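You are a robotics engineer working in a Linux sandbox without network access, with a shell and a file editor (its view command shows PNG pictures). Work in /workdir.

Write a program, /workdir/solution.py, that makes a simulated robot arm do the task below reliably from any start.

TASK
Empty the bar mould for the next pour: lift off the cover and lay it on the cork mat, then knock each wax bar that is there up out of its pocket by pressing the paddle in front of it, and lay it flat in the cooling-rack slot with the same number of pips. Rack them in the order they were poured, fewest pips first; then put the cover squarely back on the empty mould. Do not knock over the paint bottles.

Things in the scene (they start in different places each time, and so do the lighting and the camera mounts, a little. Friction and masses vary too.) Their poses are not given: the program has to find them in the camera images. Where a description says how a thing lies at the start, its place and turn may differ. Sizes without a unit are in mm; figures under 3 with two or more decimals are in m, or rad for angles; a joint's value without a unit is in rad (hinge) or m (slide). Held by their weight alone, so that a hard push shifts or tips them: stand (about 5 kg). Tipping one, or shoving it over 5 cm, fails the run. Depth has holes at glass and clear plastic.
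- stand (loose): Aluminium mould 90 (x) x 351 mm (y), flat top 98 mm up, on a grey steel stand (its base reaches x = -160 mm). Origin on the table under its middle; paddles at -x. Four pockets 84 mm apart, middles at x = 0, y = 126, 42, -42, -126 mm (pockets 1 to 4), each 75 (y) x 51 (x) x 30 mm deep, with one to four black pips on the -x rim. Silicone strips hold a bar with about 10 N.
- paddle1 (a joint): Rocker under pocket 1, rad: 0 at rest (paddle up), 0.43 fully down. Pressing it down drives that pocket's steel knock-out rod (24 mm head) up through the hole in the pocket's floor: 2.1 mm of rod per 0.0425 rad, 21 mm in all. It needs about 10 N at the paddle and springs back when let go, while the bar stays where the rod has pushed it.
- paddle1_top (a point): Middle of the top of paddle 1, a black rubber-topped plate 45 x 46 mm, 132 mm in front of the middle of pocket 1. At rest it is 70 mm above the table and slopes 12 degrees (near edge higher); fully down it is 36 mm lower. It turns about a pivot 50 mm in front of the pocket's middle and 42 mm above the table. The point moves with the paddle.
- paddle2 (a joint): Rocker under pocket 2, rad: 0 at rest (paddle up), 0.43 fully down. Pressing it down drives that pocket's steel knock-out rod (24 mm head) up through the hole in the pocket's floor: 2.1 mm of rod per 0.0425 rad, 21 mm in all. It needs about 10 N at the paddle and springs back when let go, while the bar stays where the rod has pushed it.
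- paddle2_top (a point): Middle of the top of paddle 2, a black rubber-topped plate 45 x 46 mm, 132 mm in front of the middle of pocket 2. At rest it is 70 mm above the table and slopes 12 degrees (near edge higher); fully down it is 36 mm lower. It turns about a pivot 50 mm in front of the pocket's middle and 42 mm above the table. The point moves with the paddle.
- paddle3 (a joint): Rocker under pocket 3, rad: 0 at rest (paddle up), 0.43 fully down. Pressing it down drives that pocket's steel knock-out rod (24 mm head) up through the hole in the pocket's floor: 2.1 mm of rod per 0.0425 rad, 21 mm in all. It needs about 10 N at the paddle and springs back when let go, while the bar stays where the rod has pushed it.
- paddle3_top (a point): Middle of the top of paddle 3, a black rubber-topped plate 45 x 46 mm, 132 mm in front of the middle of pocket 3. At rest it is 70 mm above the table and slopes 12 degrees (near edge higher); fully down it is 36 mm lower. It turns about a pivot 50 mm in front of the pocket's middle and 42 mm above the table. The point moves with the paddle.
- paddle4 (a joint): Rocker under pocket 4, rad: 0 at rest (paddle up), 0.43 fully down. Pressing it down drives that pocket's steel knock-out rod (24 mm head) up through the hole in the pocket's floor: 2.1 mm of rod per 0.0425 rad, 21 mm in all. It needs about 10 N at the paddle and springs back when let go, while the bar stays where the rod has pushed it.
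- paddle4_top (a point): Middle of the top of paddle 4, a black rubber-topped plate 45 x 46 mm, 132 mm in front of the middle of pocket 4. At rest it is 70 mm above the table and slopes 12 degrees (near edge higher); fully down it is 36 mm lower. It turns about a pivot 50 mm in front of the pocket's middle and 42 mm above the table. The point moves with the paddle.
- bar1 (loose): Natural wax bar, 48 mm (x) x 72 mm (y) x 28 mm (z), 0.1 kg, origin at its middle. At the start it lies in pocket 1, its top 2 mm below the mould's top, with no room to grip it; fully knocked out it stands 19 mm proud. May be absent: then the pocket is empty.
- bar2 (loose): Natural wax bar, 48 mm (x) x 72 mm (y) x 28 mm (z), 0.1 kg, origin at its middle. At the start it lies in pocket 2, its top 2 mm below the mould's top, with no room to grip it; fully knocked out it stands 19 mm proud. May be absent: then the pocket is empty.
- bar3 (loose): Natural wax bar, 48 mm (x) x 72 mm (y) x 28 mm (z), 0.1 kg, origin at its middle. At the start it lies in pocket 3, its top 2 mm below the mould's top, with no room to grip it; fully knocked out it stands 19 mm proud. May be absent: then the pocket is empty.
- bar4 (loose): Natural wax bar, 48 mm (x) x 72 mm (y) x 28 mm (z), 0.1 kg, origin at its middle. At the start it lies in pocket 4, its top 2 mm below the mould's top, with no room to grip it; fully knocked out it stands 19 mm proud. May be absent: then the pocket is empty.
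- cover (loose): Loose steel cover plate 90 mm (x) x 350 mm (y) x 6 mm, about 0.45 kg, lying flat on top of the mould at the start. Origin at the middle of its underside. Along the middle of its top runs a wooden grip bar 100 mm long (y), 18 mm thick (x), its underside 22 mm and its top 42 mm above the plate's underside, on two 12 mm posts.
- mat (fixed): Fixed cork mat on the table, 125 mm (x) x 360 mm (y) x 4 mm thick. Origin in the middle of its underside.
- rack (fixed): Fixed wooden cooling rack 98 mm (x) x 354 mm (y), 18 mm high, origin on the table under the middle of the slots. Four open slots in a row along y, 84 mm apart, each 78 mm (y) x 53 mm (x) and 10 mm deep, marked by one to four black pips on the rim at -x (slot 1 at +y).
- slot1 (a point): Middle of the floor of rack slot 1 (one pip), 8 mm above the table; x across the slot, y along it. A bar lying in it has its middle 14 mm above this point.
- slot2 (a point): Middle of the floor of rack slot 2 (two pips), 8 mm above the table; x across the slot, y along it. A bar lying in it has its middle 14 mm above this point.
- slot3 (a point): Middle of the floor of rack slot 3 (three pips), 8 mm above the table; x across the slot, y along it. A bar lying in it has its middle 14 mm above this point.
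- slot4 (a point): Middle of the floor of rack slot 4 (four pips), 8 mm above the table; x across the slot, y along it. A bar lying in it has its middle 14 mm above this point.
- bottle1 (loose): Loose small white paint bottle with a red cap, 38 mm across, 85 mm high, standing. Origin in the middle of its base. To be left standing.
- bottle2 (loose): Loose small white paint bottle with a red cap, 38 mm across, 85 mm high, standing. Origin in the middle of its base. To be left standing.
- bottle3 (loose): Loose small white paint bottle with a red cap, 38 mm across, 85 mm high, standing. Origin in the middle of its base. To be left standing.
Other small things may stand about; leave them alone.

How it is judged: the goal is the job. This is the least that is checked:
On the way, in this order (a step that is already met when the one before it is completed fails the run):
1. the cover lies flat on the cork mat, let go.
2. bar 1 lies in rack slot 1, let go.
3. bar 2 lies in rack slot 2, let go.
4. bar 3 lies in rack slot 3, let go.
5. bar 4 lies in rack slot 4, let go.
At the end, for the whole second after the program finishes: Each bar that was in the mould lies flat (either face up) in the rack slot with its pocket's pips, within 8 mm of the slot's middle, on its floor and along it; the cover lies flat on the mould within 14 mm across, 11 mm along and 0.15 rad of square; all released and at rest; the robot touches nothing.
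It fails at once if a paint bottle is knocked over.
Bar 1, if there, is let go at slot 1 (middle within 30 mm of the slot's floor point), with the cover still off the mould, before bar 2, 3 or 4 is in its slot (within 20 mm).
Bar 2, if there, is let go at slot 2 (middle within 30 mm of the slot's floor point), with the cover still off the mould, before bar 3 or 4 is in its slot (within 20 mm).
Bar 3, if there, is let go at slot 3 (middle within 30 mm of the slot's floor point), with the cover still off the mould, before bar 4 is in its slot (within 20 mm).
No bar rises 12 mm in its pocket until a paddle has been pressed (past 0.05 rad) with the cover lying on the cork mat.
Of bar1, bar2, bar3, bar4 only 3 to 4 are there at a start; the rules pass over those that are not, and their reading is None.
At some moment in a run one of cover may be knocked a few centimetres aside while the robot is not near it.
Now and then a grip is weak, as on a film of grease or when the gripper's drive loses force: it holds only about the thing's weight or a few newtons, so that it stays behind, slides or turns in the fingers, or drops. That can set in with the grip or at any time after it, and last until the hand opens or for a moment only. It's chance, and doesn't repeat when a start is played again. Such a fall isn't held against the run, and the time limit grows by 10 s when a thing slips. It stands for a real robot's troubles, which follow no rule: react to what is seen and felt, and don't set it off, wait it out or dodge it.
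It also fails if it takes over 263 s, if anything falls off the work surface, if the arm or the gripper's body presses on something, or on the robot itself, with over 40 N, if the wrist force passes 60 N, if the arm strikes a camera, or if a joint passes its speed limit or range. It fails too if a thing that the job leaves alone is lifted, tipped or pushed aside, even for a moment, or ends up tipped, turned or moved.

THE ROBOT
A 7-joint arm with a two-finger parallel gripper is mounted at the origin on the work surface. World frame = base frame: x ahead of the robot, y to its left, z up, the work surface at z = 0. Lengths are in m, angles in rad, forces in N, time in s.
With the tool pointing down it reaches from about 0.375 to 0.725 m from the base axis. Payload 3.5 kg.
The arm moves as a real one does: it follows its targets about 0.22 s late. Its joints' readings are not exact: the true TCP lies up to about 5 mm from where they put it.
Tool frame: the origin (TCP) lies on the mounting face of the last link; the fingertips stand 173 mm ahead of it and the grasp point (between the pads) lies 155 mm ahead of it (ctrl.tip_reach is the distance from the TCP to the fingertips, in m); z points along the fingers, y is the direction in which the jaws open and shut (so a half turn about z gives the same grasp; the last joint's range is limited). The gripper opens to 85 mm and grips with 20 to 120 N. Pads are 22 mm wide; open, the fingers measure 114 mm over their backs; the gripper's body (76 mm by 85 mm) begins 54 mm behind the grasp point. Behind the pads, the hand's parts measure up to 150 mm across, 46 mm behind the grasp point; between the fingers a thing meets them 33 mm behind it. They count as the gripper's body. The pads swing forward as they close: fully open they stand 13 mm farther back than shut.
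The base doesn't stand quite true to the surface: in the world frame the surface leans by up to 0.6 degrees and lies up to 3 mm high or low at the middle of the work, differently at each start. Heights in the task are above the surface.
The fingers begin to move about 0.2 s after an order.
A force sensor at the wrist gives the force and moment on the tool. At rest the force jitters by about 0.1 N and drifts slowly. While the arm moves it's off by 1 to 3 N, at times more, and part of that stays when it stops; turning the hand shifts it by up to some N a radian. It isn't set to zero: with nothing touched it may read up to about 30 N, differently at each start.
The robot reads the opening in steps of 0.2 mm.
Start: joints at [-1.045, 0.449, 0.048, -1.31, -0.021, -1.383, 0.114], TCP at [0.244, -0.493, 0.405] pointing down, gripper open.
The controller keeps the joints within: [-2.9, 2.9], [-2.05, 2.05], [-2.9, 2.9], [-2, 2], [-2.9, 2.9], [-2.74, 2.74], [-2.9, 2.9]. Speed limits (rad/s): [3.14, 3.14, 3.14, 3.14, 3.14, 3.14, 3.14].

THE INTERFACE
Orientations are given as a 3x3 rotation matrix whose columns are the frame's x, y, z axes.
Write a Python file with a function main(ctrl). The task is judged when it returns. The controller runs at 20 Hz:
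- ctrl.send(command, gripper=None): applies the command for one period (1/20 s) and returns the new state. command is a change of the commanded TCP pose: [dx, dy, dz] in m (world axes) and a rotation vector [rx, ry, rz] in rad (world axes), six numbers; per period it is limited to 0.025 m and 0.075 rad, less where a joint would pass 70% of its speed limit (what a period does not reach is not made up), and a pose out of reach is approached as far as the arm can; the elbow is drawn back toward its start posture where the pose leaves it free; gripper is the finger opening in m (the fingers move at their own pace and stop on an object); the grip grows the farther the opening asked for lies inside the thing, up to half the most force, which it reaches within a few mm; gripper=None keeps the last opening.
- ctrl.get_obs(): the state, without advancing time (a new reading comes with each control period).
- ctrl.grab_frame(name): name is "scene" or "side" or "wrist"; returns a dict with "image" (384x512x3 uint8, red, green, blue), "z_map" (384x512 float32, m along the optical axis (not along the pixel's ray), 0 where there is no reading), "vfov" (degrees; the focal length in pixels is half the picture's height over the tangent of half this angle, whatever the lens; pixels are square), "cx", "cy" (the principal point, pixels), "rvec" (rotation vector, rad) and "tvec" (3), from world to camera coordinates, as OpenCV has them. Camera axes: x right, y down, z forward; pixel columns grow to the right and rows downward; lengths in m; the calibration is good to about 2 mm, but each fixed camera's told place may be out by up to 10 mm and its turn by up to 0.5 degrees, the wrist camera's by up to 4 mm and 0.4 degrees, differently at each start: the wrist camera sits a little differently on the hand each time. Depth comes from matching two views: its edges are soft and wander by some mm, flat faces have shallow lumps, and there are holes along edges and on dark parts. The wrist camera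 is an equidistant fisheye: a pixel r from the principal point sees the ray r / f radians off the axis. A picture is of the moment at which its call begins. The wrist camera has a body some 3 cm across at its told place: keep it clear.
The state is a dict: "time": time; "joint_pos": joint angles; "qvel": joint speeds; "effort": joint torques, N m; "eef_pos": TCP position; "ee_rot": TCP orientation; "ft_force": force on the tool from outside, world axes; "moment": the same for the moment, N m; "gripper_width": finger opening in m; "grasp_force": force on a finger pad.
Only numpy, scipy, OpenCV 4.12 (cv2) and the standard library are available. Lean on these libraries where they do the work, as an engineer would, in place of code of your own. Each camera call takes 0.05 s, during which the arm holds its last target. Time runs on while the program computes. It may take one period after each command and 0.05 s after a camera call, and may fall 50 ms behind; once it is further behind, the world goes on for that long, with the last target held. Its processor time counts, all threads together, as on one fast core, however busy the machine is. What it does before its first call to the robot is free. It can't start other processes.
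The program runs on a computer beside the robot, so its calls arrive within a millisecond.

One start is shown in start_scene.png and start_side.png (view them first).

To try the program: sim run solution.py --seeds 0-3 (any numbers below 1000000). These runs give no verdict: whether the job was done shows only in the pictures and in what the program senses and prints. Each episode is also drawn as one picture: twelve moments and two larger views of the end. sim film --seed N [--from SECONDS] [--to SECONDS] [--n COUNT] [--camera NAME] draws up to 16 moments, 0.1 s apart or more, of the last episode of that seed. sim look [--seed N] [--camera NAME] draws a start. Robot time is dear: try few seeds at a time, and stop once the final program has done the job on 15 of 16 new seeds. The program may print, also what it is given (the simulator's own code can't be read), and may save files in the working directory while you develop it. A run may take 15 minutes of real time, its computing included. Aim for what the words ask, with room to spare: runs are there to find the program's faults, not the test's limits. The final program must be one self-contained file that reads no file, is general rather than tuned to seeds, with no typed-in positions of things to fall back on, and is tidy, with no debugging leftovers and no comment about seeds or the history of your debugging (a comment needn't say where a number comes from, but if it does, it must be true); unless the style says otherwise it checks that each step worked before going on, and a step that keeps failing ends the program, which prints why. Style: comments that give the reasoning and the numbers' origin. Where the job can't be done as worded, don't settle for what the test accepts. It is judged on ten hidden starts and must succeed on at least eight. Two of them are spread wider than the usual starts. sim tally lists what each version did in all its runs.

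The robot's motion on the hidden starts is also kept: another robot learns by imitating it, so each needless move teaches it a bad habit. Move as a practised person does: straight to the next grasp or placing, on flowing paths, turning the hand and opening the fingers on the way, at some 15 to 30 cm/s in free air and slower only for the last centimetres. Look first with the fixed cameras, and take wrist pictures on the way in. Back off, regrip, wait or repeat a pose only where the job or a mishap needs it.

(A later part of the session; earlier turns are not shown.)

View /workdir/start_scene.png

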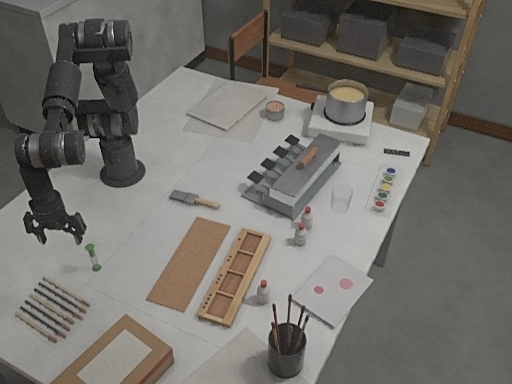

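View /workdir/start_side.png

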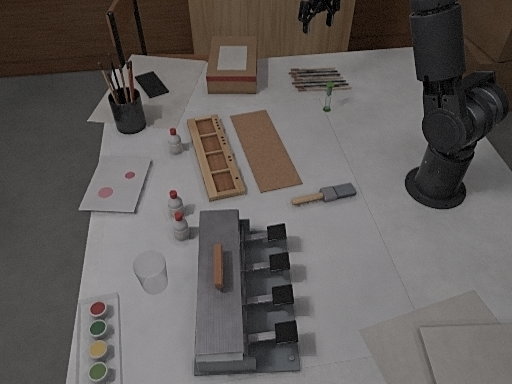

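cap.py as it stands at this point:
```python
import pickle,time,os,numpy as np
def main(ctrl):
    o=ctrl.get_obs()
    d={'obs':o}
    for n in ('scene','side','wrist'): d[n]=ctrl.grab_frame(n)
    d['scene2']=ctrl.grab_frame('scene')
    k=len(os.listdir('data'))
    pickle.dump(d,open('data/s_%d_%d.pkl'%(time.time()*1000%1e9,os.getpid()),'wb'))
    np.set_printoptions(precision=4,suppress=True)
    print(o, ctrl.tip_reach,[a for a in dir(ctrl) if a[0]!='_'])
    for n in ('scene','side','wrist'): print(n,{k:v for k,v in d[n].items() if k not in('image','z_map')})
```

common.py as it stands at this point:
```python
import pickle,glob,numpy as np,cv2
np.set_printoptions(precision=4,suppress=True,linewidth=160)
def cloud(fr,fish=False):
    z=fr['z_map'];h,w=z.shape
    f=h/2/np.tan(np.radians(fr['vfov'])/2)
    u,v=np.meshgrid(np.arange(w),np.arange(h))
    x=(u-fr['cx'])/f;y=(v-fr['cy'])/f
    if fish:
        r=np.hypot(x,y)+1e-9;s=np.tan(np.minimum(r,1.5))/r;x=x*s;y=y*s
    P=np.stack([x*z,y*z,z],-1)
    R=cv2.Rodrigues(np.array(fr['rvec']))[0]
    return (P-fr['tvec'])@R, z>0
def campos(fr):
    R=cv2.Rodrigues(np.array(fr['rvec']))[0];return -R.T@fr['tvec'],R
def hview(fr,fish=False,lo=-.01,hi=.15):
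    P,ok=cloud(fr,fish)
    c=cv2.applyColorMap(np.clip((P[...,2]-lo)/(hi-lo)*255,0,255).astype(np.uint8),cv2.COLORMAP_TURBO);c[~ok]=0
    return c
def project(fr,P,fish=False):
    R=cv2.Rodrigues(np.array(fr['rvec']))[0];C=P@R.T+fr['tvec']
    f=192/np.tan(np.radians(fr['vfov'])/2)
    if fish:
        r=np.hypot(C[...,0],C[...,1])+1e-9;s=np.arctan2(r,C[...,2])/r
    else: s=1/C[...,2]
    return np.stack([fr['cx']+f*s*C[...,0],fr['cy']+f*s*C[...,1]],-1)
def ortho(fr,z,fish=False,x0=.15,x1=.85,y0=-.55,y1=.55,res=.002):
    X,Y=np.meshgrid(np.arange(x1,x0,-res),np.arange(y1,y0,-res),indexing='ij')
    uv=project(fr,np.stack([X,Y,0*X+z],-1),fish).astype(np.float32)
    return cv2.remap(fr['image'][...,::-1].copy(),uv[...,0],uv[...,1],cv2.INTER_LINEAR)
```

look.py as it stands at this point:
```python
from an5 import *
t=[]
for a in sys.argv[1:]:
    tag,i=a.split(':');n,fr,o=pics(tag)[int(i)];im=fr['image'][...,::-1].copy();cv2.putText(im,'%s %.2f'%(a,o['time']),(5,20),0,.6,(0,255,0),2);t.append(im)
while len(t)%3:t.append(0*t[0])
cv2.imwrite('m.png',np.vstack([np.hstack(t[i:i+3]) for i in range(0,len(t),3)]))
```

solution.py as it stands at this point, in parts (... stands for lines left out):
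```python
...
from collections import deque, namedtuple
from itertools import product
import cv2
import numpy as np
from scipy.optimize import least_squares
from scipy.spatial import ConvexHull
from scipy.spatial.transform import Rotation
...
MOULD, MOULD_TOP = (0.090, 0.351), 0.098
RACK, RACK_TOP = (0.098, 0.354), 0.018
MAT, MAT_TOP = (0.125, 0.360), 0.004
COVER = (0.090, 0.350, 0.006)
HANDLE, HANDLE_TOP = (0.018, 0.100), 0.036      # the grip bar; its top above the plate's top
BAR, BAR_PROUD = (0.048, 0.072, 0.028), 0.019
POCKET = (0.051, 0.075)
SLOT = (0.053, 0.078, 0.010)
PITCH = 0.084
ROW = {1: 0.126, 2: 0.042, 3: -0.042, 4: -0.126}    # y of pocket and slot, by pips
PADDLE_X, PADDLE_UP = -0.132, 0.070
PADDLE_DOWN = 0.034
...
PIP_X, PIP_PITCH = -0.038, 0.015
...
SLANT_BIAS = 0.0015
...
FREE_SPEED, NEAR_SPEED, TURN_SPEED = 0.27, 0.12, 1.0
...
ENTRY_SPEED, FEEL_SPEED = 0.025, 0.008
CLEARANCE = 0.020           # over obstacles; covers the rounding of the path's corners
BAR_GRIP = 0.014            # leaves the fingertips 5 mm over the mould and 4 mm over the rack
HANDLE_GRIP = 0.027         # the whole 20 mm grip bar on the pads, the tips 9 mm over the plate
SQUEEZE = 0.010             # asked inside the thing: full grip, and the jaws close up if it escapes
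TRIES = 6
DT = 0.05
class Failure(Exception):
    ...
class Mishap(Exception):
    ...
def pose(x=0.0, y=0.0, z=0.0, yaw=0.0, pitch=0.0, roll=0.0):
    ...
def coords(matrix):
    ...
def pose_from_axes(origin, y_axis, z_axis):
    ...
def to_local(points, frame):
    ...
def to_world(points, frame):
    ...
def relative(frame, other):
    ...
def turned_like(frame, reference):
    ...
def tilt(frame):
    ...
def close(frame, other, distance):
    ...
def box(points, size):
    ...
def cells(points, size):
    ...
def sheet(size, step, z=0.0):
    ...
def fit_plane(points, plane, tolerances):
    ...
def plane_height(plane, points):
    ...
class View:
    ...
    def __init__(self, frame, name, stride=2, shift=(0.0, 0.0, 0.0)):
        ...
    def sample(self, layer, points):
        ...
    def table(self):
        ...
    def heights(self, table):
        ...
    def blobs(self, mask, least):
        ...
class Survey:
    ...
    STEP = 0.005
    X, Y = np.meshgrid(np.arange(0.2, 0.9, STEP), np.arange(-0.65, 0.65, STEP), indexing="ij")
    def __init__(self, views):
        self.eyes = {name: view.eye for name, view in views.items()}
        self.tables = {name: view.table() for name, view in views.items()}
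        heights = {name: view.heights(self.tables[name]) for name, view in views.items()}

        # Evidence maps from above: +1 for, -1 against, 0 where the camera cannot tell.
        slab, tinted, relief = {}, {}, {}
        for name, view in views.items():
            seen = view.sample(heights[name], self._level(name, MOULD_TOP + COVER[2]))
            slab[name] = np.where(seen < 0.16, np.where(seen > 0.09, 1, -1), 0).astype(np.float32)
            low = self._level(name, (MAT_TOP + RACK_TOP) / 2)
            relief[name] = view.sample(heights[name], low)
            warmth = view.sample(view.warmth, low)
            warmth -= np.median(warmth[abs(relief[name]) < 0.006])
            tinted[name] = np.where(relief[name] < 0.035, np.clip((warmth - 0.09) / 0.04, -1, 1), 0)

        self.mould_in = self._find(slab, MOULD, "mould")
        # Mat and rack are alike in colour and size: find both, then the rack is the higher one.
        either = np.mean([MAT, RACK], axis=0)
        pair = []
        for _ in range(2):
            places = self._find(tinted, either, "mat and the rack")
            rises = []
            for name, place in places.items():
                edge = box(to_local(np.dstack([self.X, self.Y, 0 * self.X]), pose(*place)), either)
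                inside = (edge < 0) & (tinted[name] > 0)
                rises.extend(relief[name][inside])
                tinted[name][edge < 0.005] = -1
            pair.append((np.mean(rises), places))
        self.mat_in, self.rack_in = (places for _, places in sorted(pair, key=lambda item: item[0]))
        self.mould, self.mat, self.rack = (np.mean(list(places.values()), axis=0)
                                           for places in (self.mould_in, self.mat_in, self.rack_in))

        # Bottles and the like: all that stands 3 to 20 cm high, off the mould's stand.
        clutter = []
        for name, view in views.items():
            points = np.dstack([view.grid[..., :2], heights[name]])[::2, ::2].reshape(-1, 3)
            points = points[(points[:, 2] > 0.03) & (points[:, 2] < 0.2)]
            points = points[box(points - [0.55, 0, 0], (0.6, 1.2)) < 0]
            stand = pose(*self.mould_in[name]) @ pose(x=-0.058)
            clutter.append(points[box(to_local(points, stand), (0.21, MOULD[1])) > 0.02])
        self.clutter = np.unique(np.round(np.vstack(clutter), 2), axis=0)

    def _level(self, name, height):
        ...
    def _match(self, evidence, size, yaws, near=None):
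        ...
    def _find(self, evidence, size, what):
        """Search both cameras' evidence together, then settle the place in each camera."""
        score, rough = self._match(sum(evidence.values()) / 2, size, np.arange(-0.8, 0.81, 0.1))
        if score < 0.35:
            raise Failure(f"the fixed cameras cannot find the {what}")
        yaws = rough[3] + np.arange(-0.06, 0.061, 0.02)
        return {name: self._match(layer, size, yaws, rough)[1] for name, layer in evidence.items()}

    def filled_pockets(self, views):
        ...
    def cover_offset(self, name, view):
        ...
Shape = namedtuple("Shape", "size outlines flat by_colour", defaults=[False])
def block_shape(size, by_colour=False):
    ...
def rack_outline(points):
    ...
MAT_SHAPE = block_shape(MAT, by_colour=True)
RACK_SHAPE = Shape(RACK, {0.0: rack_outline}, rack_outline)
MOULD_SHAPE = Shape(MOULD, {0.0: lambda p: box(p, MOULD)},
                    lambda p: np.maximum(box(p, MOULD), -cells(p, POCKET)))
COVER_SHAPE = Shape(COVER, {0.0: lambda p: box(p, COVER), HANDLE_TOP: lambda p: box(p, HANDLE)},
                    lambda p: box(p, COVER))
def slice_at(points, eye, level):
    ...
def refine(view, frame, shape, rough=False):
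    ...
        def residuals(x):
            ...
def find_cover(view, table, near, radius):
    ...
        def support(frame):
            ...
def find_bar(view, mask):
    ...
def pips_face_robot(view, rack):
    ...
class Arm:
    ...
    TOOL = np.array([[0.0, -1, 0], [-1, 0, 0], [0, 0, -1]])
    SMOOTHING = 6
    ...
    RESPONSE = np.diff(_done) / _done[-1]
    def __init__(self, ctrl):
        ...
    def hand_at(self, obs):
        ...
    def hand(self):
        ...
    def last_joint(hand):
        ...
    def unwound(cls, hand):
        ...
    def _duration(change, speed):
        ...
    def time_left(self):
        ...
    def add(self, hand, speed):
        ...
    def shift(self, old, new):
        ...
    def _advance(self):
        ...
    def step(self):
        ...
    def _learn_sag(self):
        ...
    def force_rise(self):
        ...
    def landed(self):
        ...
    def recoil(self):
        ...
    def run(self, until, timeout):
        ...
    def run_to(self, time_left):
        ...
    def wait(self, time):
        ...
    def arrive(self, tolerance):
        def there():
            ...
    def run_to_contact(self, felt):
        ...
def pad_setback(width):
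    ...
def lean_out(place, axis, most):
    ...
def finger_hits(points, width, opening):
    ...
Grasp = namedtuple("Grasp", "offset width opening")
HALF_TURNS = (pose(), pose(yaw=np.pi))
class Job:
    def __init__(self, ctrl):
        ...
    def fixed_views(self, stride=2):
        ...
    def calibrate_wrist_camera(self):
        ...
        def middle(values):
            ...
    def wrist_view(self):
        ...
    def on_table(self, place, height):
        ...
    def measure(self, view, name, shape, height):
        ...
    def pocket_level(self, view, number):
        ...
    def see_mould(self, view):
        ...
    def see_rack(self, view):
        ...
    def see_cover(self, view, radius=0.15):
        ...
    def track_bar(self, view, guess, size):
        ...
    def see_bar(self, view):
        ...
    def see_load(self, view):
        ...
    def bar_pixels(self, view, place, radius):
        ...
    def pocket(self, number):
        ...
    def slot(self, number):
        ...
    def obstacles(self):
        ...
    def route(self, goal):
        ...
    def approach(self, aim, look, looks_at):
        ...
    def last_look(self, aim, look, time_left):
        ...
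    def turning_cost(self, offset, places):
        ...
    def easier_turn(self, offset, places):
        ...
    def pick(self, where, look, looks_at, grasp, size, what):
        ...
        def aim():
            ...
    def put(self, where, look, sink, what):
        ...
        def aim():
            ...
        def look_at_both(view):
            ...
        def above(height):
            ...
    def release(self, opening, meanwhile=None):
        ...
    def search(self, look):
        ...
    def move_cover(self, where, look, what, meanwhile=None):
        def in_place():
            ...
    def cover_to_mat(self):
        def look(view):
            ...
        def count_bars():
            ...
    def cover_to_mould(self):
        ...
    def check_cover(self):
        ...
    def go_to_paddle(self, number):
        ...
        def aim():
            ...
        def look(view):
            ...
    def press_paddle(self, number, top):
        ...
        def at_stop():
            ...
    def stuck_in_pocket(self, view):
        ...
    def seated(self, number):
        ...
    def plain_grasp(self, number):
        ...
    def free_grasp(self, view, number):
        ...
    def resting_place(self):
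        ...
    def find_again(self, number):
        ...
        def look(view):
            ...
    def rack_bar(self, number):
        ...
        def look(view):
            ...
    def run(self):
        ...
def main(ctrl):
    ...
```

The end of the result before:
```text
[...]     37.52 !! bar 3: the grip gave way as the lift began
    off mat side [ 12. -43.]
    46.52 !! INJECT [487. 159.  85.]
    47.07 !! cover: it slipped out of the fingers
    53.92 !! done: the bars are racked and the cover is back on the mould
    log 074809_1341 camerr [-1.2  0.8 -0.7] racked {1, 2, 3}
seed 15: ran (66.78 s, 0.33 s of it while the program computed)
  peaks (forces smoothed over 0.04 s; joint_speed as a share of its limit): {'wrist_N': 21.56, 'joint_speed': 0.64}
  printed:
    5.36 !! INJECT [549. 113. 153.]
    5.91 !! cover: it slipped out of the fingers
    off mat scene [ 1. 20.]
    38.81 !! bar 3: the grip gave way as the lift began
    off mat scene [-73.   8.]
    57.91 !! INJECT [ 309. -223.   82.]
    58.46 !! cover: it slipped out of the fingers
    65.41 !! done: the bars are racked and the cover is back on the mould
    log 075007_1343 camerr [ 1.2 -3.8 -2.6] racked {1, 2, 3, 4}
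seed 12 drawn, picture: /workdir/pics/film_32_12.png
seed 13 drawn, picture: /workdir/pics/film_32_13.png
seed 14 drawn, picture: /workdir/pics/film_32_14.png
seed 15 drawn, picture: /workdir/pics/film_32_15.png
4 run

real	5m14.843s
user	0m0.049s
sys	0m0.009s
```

```bash
cd /workdir; awk '$1>5 && $1<10 || $1>60' runs/074850*.txt | cut -c1-120; echo; awk '$1>5 && $1<13 || $1>54' runs/075007*.txt | cut -c1-120; echo;  awk '$1>27 && $1<31' runs/074816*.txt | cut -c1-120; python3 plot.py 074809 20 54; cp m.png m3.png; sim film --seed 15 --from 5 --to 12 --n 12 --camera side
```

View /workdir/pics/film_32_15.png

View /workdir/m3.png

```text
5.40 !! cover: it slipped out of the fingers
5.40 > search []
6.35   see_cover pic7 cover True [ 512.2   14.1   55.4 -128.3   26.7 -159.3] hand [479.  95. 187.]
6.35 > pick ['cover']
6.70   see_cover pic8 cover True [ 512.4   14.2   55.4 -131.    27.2 -160.1] hand [492.  78. 177.]
7.10   see_cover pic9 cover True [ 512.5   13.    55.4 -124.6   26.8 -159.6] hand [513.  27. 113.]
8.40 > put ['mat']
9.45   see_load pic10 load None [ 0.   1.7 -8.8 -0.7 -0.7  1.5] hand [455. 111. 137.]
9.55   measure pic10 rack False [ 505.   252.5   16.9 -140.     0.     0. ] hand [455. 111. 137.]
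9.60   measure pic10 mat True [ 357.2  271.4    4.4 -206.   -17.7    4.4] hand [455. 111. 137.]
9.90   see_load pic11 load None [-0.1  1.6 -8.8 -0.4 -0.8  1.8] hand [396. 209.  98.]
60.20 !! INJECT [495.  30. 131.]
60.35   see_load pic72 load None [-0.3 -0.3 -8.7  2.6  0.3  1.7] hand [515.  -5. 137.]
60.75 !! cover: it slipped out of the fingers
60.75 > search []
61.75   see_cover pic73 cover True [ 537.4  -21.4   56.5 -215.5  140.7 -195.7] hand [579. -78. 191.]
61.75 > pick ['cover']
62.10   see_cover pic74 cover True [ 536.9  -21.3   56.5 -214.4  137.2 -195.1] hand [567. -58. 179.]
62.50   see_cover pic75 cover True [ 536.3  -22.4   56.4 -215.9  135.6 -195.1] hand [547. -16. 113.]
63.80 > put ['mould']
64.55   see_load pic76 load None [ 0.1  0.7 -8.7 -0.4 -3.4  4.1] hand [551. -43. 171.]
65.00   see_load pic77 load None [ 0.   0.3 -8.8  0.1 -3.6  4.6] hand [ 599. -145.  182.]
65.40   see_load pic78 load None [ 0.1  0.5 -8.9 -5.9 -4.5  4.2] hand [ 626. -202.  155.]
66.05 > release []
66.50   see_cover pic79 cover True [ 627.4 -203.3  110.1 -118.8  -18.6   -1.6] hand [ 626. -205.  118.]
67.05 !! done: the bars are racked and the cover is back on the mould

5.16   see_load pic6 load None [-0.1  0.7 -8.4  0.1 -2.8  0.6] hand [569. 151. 152.]
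5.26   measure pic6 rack False [ 480.  -292.5   14.   -60.     0.     0. ] hand [569. 151. 152.]
5.31   measure pic6 mat False [ 335.  -280.    -0.3  -60.     0.     0. ] hand [569. 151. 152.]
5.36 !! INJECT [549. 113. 153.]
5.91 !! cover: it slipped out of the fingers
5.91 > search []
6.96   see_cover pic7 cover True [ 468.9   18.2   75.4 -729.5 -577.4  344.9] hand [477.  -4. 193.]
6.96 > pick ['cover']
7.41   see_cover pic8 cover True [ 468.9   18.2   75.4 -730.3 -576.9  345.4] hand [476.  12. 181.]
7.91   see_cover pic9 cover True [ 467.8   17.1   74.8 -731.8 -577.3  348.5] hand [453.  24. 150.]
8.31   see_cover pic10 cover True [ 467.5   17.    74.4 -731.2 -576.6  348.2] hand [443.  25. 116.]
9.61 > put ['mat']
11.31   see_load pic11 load None [   3.6    4.6   -4.9  -35.1 -122.8   30.8] hand [ 363. -211.  204.]
11.41   measure pic11 rack True [ 480.3 -301.1   15.9  -69.   -12.    12.7] hand [ 363. -211.  204.]
11.46   measure pic11 mat False [ 335.  -280.    -0.3  -60.     0.     0. ] hand [ 363. -211.  204.]
11.76   see_load pic12 load None [   3.5    4.4   -5.   -31.1 -124.    29.4] hand [ 333. -290.  135.]
11.86   measure pic12 rack True [ 479.5 -301.6   16.3  -65.1  -10.4   12.1] hand [ 333. -290.  135.]
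11.91   measure pic12 mat False [ 335.  -280.    -0.3  -60.     0.     0. ] hand [ 333. -290.  135.]
12.16   see_load pic13 load None [   3.7    4.8   -4.9  -35.8 -124.5   31.8] hand [ 329. -294.   63.]
12.26   measure pic13 rack True [ 478.3 -302.3   16.3  -67.   -10.6   10.9] hand [ 329. -294.   63.]
12.31   measure pic13 mat False [ 335.  -280.    -0.3  -60.     0.     0. ] hand [ 329. -294.   63.]
12.56   see_load pic14 load None [   3.7    4.7   -4.9  -33.1 -124.6   31.2] hand [ 330. -286.   43.]
12.66   measure pic14 rack True [ 478.4 -301.9   16.2  -68.    -8.    11.5] hand [ 330. -286.   43.]
12.71   measure pic14 mat False [ 335.  -280.    -0.3  -60.     0.     0. ] hand [ 330. -286.   43.]
12.96   see_load pic15 load None [   3.7    4.8   -4.9  -34.6 -123.7   31.4] hand [ 331. -285.   40.]
54.11 > release []
54.56   see_bar pic61 bar True [ 472.5 -429.3   33.   -67.5   -9.8   14.3] hand [ 473. -428.   15.]
54.56 > move_cover ['mould']
54.56 > pick ['cover']
55.06   see_cover pic62 cover True [ 259.4 -291.     5.1  -63.5  -78.6   11.1] hand [ 447. -409.   53.]
55.56   see_cover pic63 cover True [ 257.7 -292.7    5.9  -60.8  -77.4   11.8] hand [ 334. -356.   58.]
55.91   see_cover pic64 cover True [ 256.8 -295.2    6.   -65.2  -75.6   10.7] hand [ 269. -314.   50.]
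57.21 > put ['mould']
57.61   see_load pic65 load None [  -0.6   -2.8   -5.2   -8.9    6.7 -225.6] hand [ 271. -278.   60.]
57.91 !! INJECT [ 309. -223.   82.]
58.46 !! cover: it slipped out of the fingers
58.46 > search []
59.36   see_cover pic66 cover True [ 364.2 -141.1   17.6 -129.3  -10.8   75.2] hand [403. -56. 191.]
59.36 > pick ['cover']
59.46   see_cover pic67 cover True [ 364.1 -141.2   17.6 -130.1  -10.9   74.9] hand [399. -60. 193.]
59.91   see_cover pic68 cover True [ 363.8 -142.3   18.2 -128.3   -9.7   73.8] hand [ 383. -101.  146.]
60.26   see_cover pic69 cover True [ 363.  -145.    18.7 -130.2   -9.2   72.7] hand [ 364. -149.   79.]
61.61 > put ['mould']
62.21   see_load pic70 load None [  -0.2   -4.3   -7.5   -8.     3.3 -264.2] hand [ 377. -126.  112.]
62.81   see_load pic71 load None [  -0.4   -4.6   -7.4  -11.7    3.8 -264.1] hand [460.   0. 150.]
63.26   see_load pic72 load None [  -0.4   -4.1   -7.5   -9.9    3.5 -264. ] hand [526. 100. 155.]
63.66   see_load pic73 load None [  -0.4   -4.2   -7.6  -10.5    3.5 -264.5] hand [571. 171. 146.]
64.41 > release []
64.86   see_cover pic74 cover True [ 578.3  176.1  106.3 -168.7   -8.    18.2] hand [577. 178. 115.]
65.41 !! done: the bars are racked and the cover is back on the mould

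27.87 !! bar 2: the grip gave way as the lift began
27.87 > find_again [2]
27.87 > search []
28.67 > pick ['bar']
28.67   see_bar pic34 bar True [ 597.1 -213.1  117.6 3053.3    1.4    1.5] hand [ 597. -214.  130.]
29.02   see_bar pic35 bar True [ 597.2 -213.1  117.6 3053.5    3.7    2.5] hand [ 597. -214.  137.]
30.22 > put ['rack']
30.57   see_load pic36 load None [  -0.     1.2   17.  3134.7   -1.6   -1.8] hand [ 595. -202.  136.]
30.67   measure pic36 rack False [ 532.6  233.9   22.  -193.6    6.1    6.2] hand [ 595. -202.  136.]
picture: /workdir/pics/part_0_15.png
```

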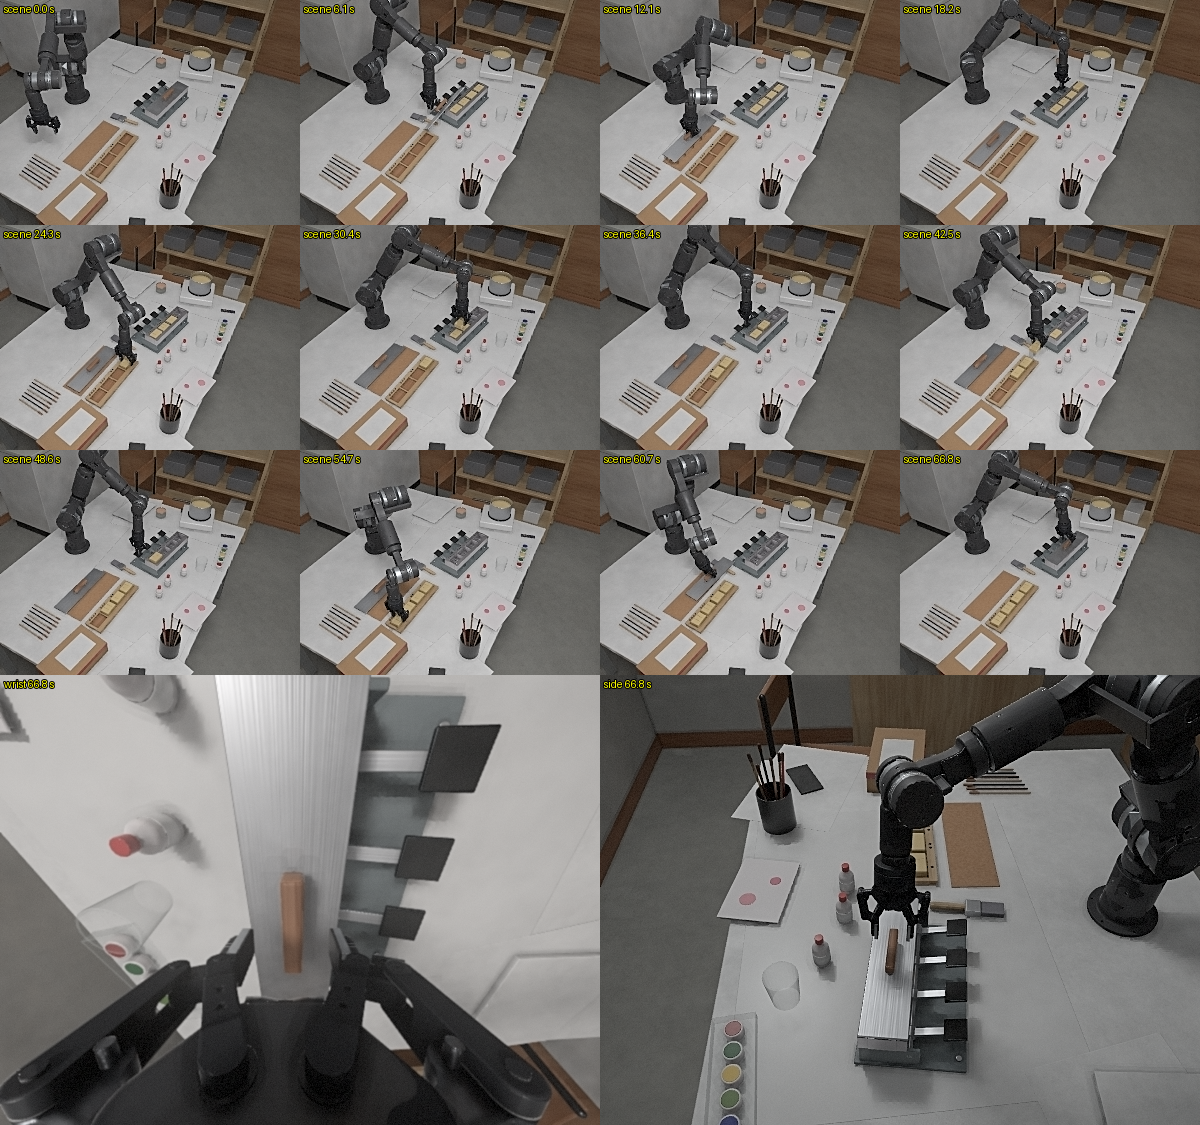

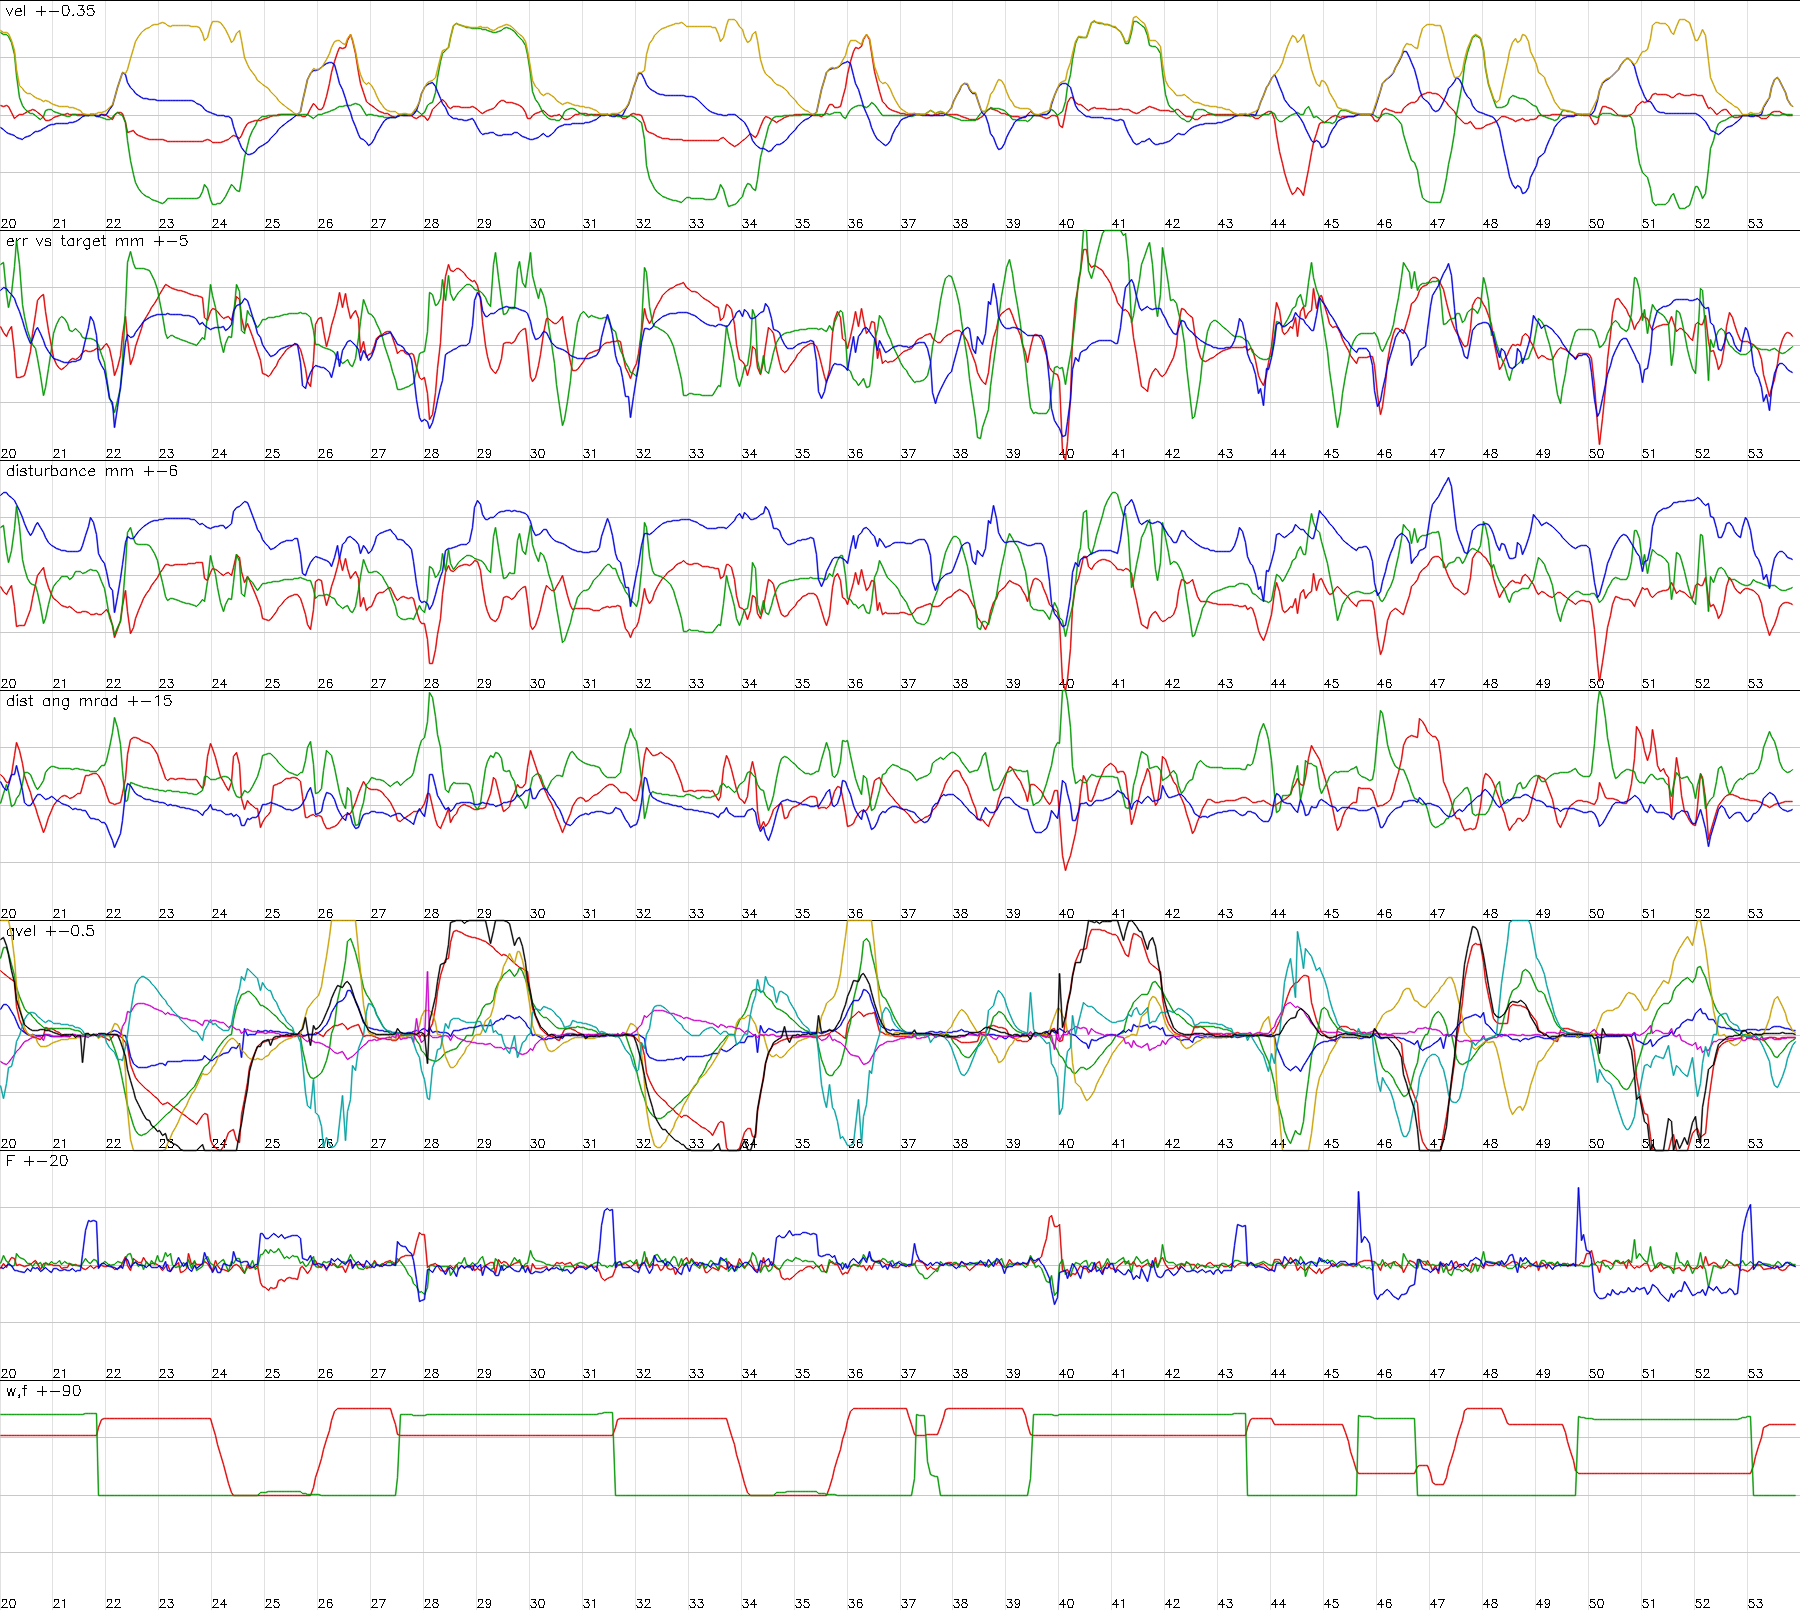

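```bash
cd /workdir; mkdir -p old; mv data/s_* old/; sim run cap.py --seeds 100-139 | grep -c ran; cat > t2.py <<'E'
from common import *
import solution as S
from solution import *
src=open('solution.py').read().replace("        self.mat_in, self.rack_in = (places","        self.rises=sorted(p[0] for p in pair)\n        self.mat_in, self.rack_in = (places").replace("        if score < 0.35:","        self.__dict__.setdefault('sc',[]).append(score)\n        if score < 0.35:")
G={};exec(src,G);t=[]
for f in sorted(glob.glob('data/s_*')):
    d=pickle.load(open(f,'rb'));s=G['Survey']({n:G['View'](d[n],n,1) for n in ('scene','side')})
    w=View(d['wrist'],'wrist');H=w.heights(w.table());tw=np.percentile(w.warmth[abs(H)<.002],[50,90])
    class C:
        get_obs=lambda s:d['obs'];grab_frame=lambda s,n:d[n]
    j=Job.__new__(Job);j.ctrl=C()
    print((s.mould*1000)[[0,1,3]].round(),(s.mat*1000)[[0,1,3]].round(),(s.rack*1000)[[0,1,3]].round(),(np.array(s.rises)*1000).round(1),np.round(s.sc,2),tw.round(2),(j.calibrate_wrist_camera()*1000).round(1))
    o=ortho(d['side'],0.01,res=.004)
    for p,sz in((s.mould,MOULD),(s.mat,MAT),(s.rack,RACK)):
        c=to_world(sheet(sz,1),pose(*p))[[0,1,3,2]];cv2.polylines(o,[np.c_[(.55-c[:,1])/.004,(.85-c[:,0])/.004].astype(np.int32)],True,(0,255,0) if sz!=MAT else(255,0,0))
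    for c in s.clutter:cv2.circle(o,(int((.55-c[1])/.004),int((.85-c[0])/.004)),0,(0,0,255))
    t.append(o)
cv2.imwrite('m2.png',np.vstack([np.hstack(t[i:i+5]) for i in range(0,40,5)]))
E
python3 t2.py; python3 look.py 075007:11 075007:12 075007:13
```

View /workdir/m2.png

View /workdir/m.png

```text
40
[ 585. -250.   30.] [403. 275. -40.] [560. 263. -40.] [ 1.3 10.6] [0.75 0.79 0.69] [0.03 0.04] [-0.7 -0.1 -1.4]
[580. 280.  80.] [ 450. -200.  -20.] [ 610. -187.   30.] [ 3.  11.9] [0.74 0.77 0.77] [0.02 0.03] [ 1.5 -0.9  4.7]
[ 608. -210.  110.] [435. 180.  50.] [590. 193.  60.] [ 2.3 11.7] [0.71 0.82 0.66] [0.04 0.04] [-1.5  1.4  0.6]
[650. 125.  -0.] [ 333. -295. -100.] [ 483. -302.  -80.] [ 3.1 10.9] [0.72 0.8  0.74] [0.04 0.04] [-2.3 -0.8  0.1]
[ 595. -205.  -20.] [410. 253. -50.] [ 573.  233. -100.] [ 1.9 11.5] [0.76 0.84 0.66] [0.04 0.04] [ 0.5  0.3 -0.5]
[618. 168.  10.] [ 395. -260.  -20.] [ 555. -265.   20.] [ 2.1 11.1] [0.78 0.84 0.7 ] [0.02 0.03] [ 1.1  3.1 -0.5]
[623. 145. 100.] [ 365. -312.  120.] [ 510. -285.  180.] [ 3.7 12. ] [0.75 0.87 0.71] [0.02 0.03] [0.6 0.7 1.5]
[ 575.  258. -140.] [ 433. -257.   -0.] [ 580. -255.  -20.] [ 2.1 11.5] [0.66 0.77 0.64] [0.02 0.03] [-1.9 -1.4 -0.4]
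[ 610. -255.  -40.] [430. 293.  20.] [573. 280.  -0.] [ 2.5 12. ] [0.69 0.81 0.68] [0.04 0.04] [ 1.5  3.2 -0.1]
[623. 253.  40.] [ 385. -235.  120.] [ 540. -207.  170.] [ 2.7 12.4] [0.73 0.83 0.73] [0.04 0.04] [-0.7  0.4 -0.4]
[633. 240. 150.] [ 435. -235.  -60.] [ 590. -260. -100.] [ 3.1 12. ] [0.71 0.81 0.67] [0.03 0.04] [-2.2 -0.7  1.9]
[ 570. -297. -110.] [348. 303.  -0.] [490. 295. -60.] [ 1.3 12.3] [0.72 0.71 0.66] [0.02 0.02] [-1.8 -0.2 -1.8]
[ 615. -210.   70.] [343. 285.  20.] [503. 293.  20.] [ 1.6 13. ] [0.75 0.86 0.75] [0.03 0.03] [-1.  -0.3  2.1]
[618. 188.  50.] [ 378. -232. -180.] [ 530. -252. -130.] [ 2.4 12.9] [0.68 0.74 0.68] [0.03 0.04] [ 3.9 -0.4  0.1]
[608. 278. 120.] [ 430. -147.   80.] [ 583. -140.   30.] [ 2.4 10.3] [0.77 0.8  0.69] [0.04 0.05] [ 0.9  1.9 -0.4]
[ 628. -175.  100.] [440. 250. -30.] [593. 255. -30.] [ 2.3 10.4] [0.75 0.83 0.69] [0.04 0.04] [ 2.3 -0.3  4. ]
[613. 210. 190.] [ 415. -207.   80.] [ 568. -207.   20.] [ 2.9 12.7] [0.74 0.82 0.71] [0.04 0.05] [ 3.9 -2.4  1. ]
[625. 185. -40.] [ 348. -272. -100.] [ 498. -287.  -40.] [ 2.5 11.8] [0.74 0.81 0.7 ] [0.02 0.03] [ 2.  -0.3  3.5]
[ 553. -225. -100.] [448. 263. 180.] [593. 293. 150.] [ 2.7 11.5] [0.71 0.72 0.62] [0.04 0.05] [ 0.9 -1.6  1.7]
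[ 585.  243. -120.] [ 393. -202. -220.] [ 533. -222. -180.] [ 2.8 11.9] [0.69 0.8  0.68] [0.02 0.02] [-3.2  0.6 -1.4]
[605. 103.  40.] [ 358. -280.   10.] [ 520. -297.  -40.] [ 3.2 12.3] [0.76 0.76 0.72] [0.03 0.04] [ 2.9  2.3 -1. ]
[ 575.  263. -100.] [ 350. -267. -150.] [ 493. -285. -160.] [ 3.  12.4] [0.8  0.8  0.72] [0.03 0.04] [-0.6  0.6  2. ]
[625. 183.  60.] [ 348. -297.  -70.] [ 500. -297.  -40.] [ 3.9 11.4] [0.74 0.83 0.71] [0.03 0.03] [ 1.2 -2.2  1.4]
[ 578. -155. -110.] [400. 303. -40.] [545. 293. -80.] [ 2.  11.8] [0.77 0.82 0.71] [0.03 0.04] [-0.1 -0.8 -1.1]
[628. -95. 110.] [388. 275. 100.] [545. 288.  40.] [ 2.6 12.6] [0.58 0.63 0.64] [0.02 0.03] [-2.4 -0.2  2.1]
[ 605.  195. -120.] [ 418. -220.  100.] [ 580. -207.  130.] [ 4.5 12.6] [0.74 0.79 0.69] [0.03 0.03] [ 1.   1.1 -0.3]
[563. 303. 120.] [ 335. -252.  160.] [ 495. -245.  120.] [ 3.9 12. ] [0.69 0.87 0.68] [0.02 0.03] [-0.7 -1.4  1.7]
[598. 253. -80.] [ 425. -262. -160.] [ 573. -285. -110.] [ 3.9 12.1] [0.76 0.85 0.75] [0.01 0.02] [-0.5 -2.   0.4]
[ 530. -227.  -20.] [385. 245.  20.] [550. 248.  10.] [ 3.5 12.3] [0.73 0.75 0.74] [0.04 0.05] [-1.5  3.   0.8]
[ 618. -205.  -30.] [375. 253. 160.] [530. 265. 120.] [ 3.5 10.5] [0.75 0.85 0.75] [0.02 0.02] [ 3.2  2.1 -0.4]
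[ 585. -175. -100.] [485. 235. 120.] [628. 245. 100.] [ 2.7 11.8] [0.62 0.78 0.64] [0.04 0.04] [ 2.2 -1.8  0.8]
[ 625. -127.  150.] [ 405.  285. -120.] [563. 285. -40.] [ 4.1 11.6] [0.72 0.75 0.65] [0.02 0.03] [-0.8 -1.9  1.3]
[ 565. -155.  140.] [338. 268. 120.] [495. 290. 160.] [ 2.7 11.6] [0.72 0.8  0.73] [0.05 0.06] [ 1.   1.3 -1.4]
[555. 185.  40.] [ 345. -287.  100.] [ 495. -275.  140.] [ 2.7 11.7] [0.66 0.69 0.64] [0.03 0.03] [ 3.1 -0.2 -1.3]
[ 580. -160.   80.] [440. 225. -20.] [598. 233.  60.] [ 2.1 10.7] [0.76 0.79 0.7 ] [0.03 0.03] [ 2.4 -3.   1.9]
[578. 233. 200.] [ 325. -272.  -50.] [ 475. -272.   -0.] [ 3.5 12.3] [0.77 0.84 0.71] [0.04 0.04] [-0.5 -1.6  3.8]
[560. 195.  50.] [ 425. -295.  -10.] [ 578. -312.  -60.] [ 2.4 11.2] [0.7  0.76 0.7 ] [0.04 0.04] [4.1 1.1 0.8]
[553. 253. -50.] [ 463. -227. -160.] [ 608. -247. -110.] [ 2.7 12.4] [0.73 0.85 0.63] [0.03 0.04] [ 1.7 -3.4  1.9]
[ 625.  138. -190.] [ 408. -240. -120.] [ 553. -252.  -80.] [ 3.3 12.1] [0.72 0.83 0.69] [0.03 0.04] [ 2.  -4.8 -0.1]
[ 600. -260. -140.] [455. 230. -20.] [603. 223. -40.] [ 2.4 12.1] [0.72 0.83 0.71] [0.03 0.03] [-1.3 -1.7 -1.5]
```

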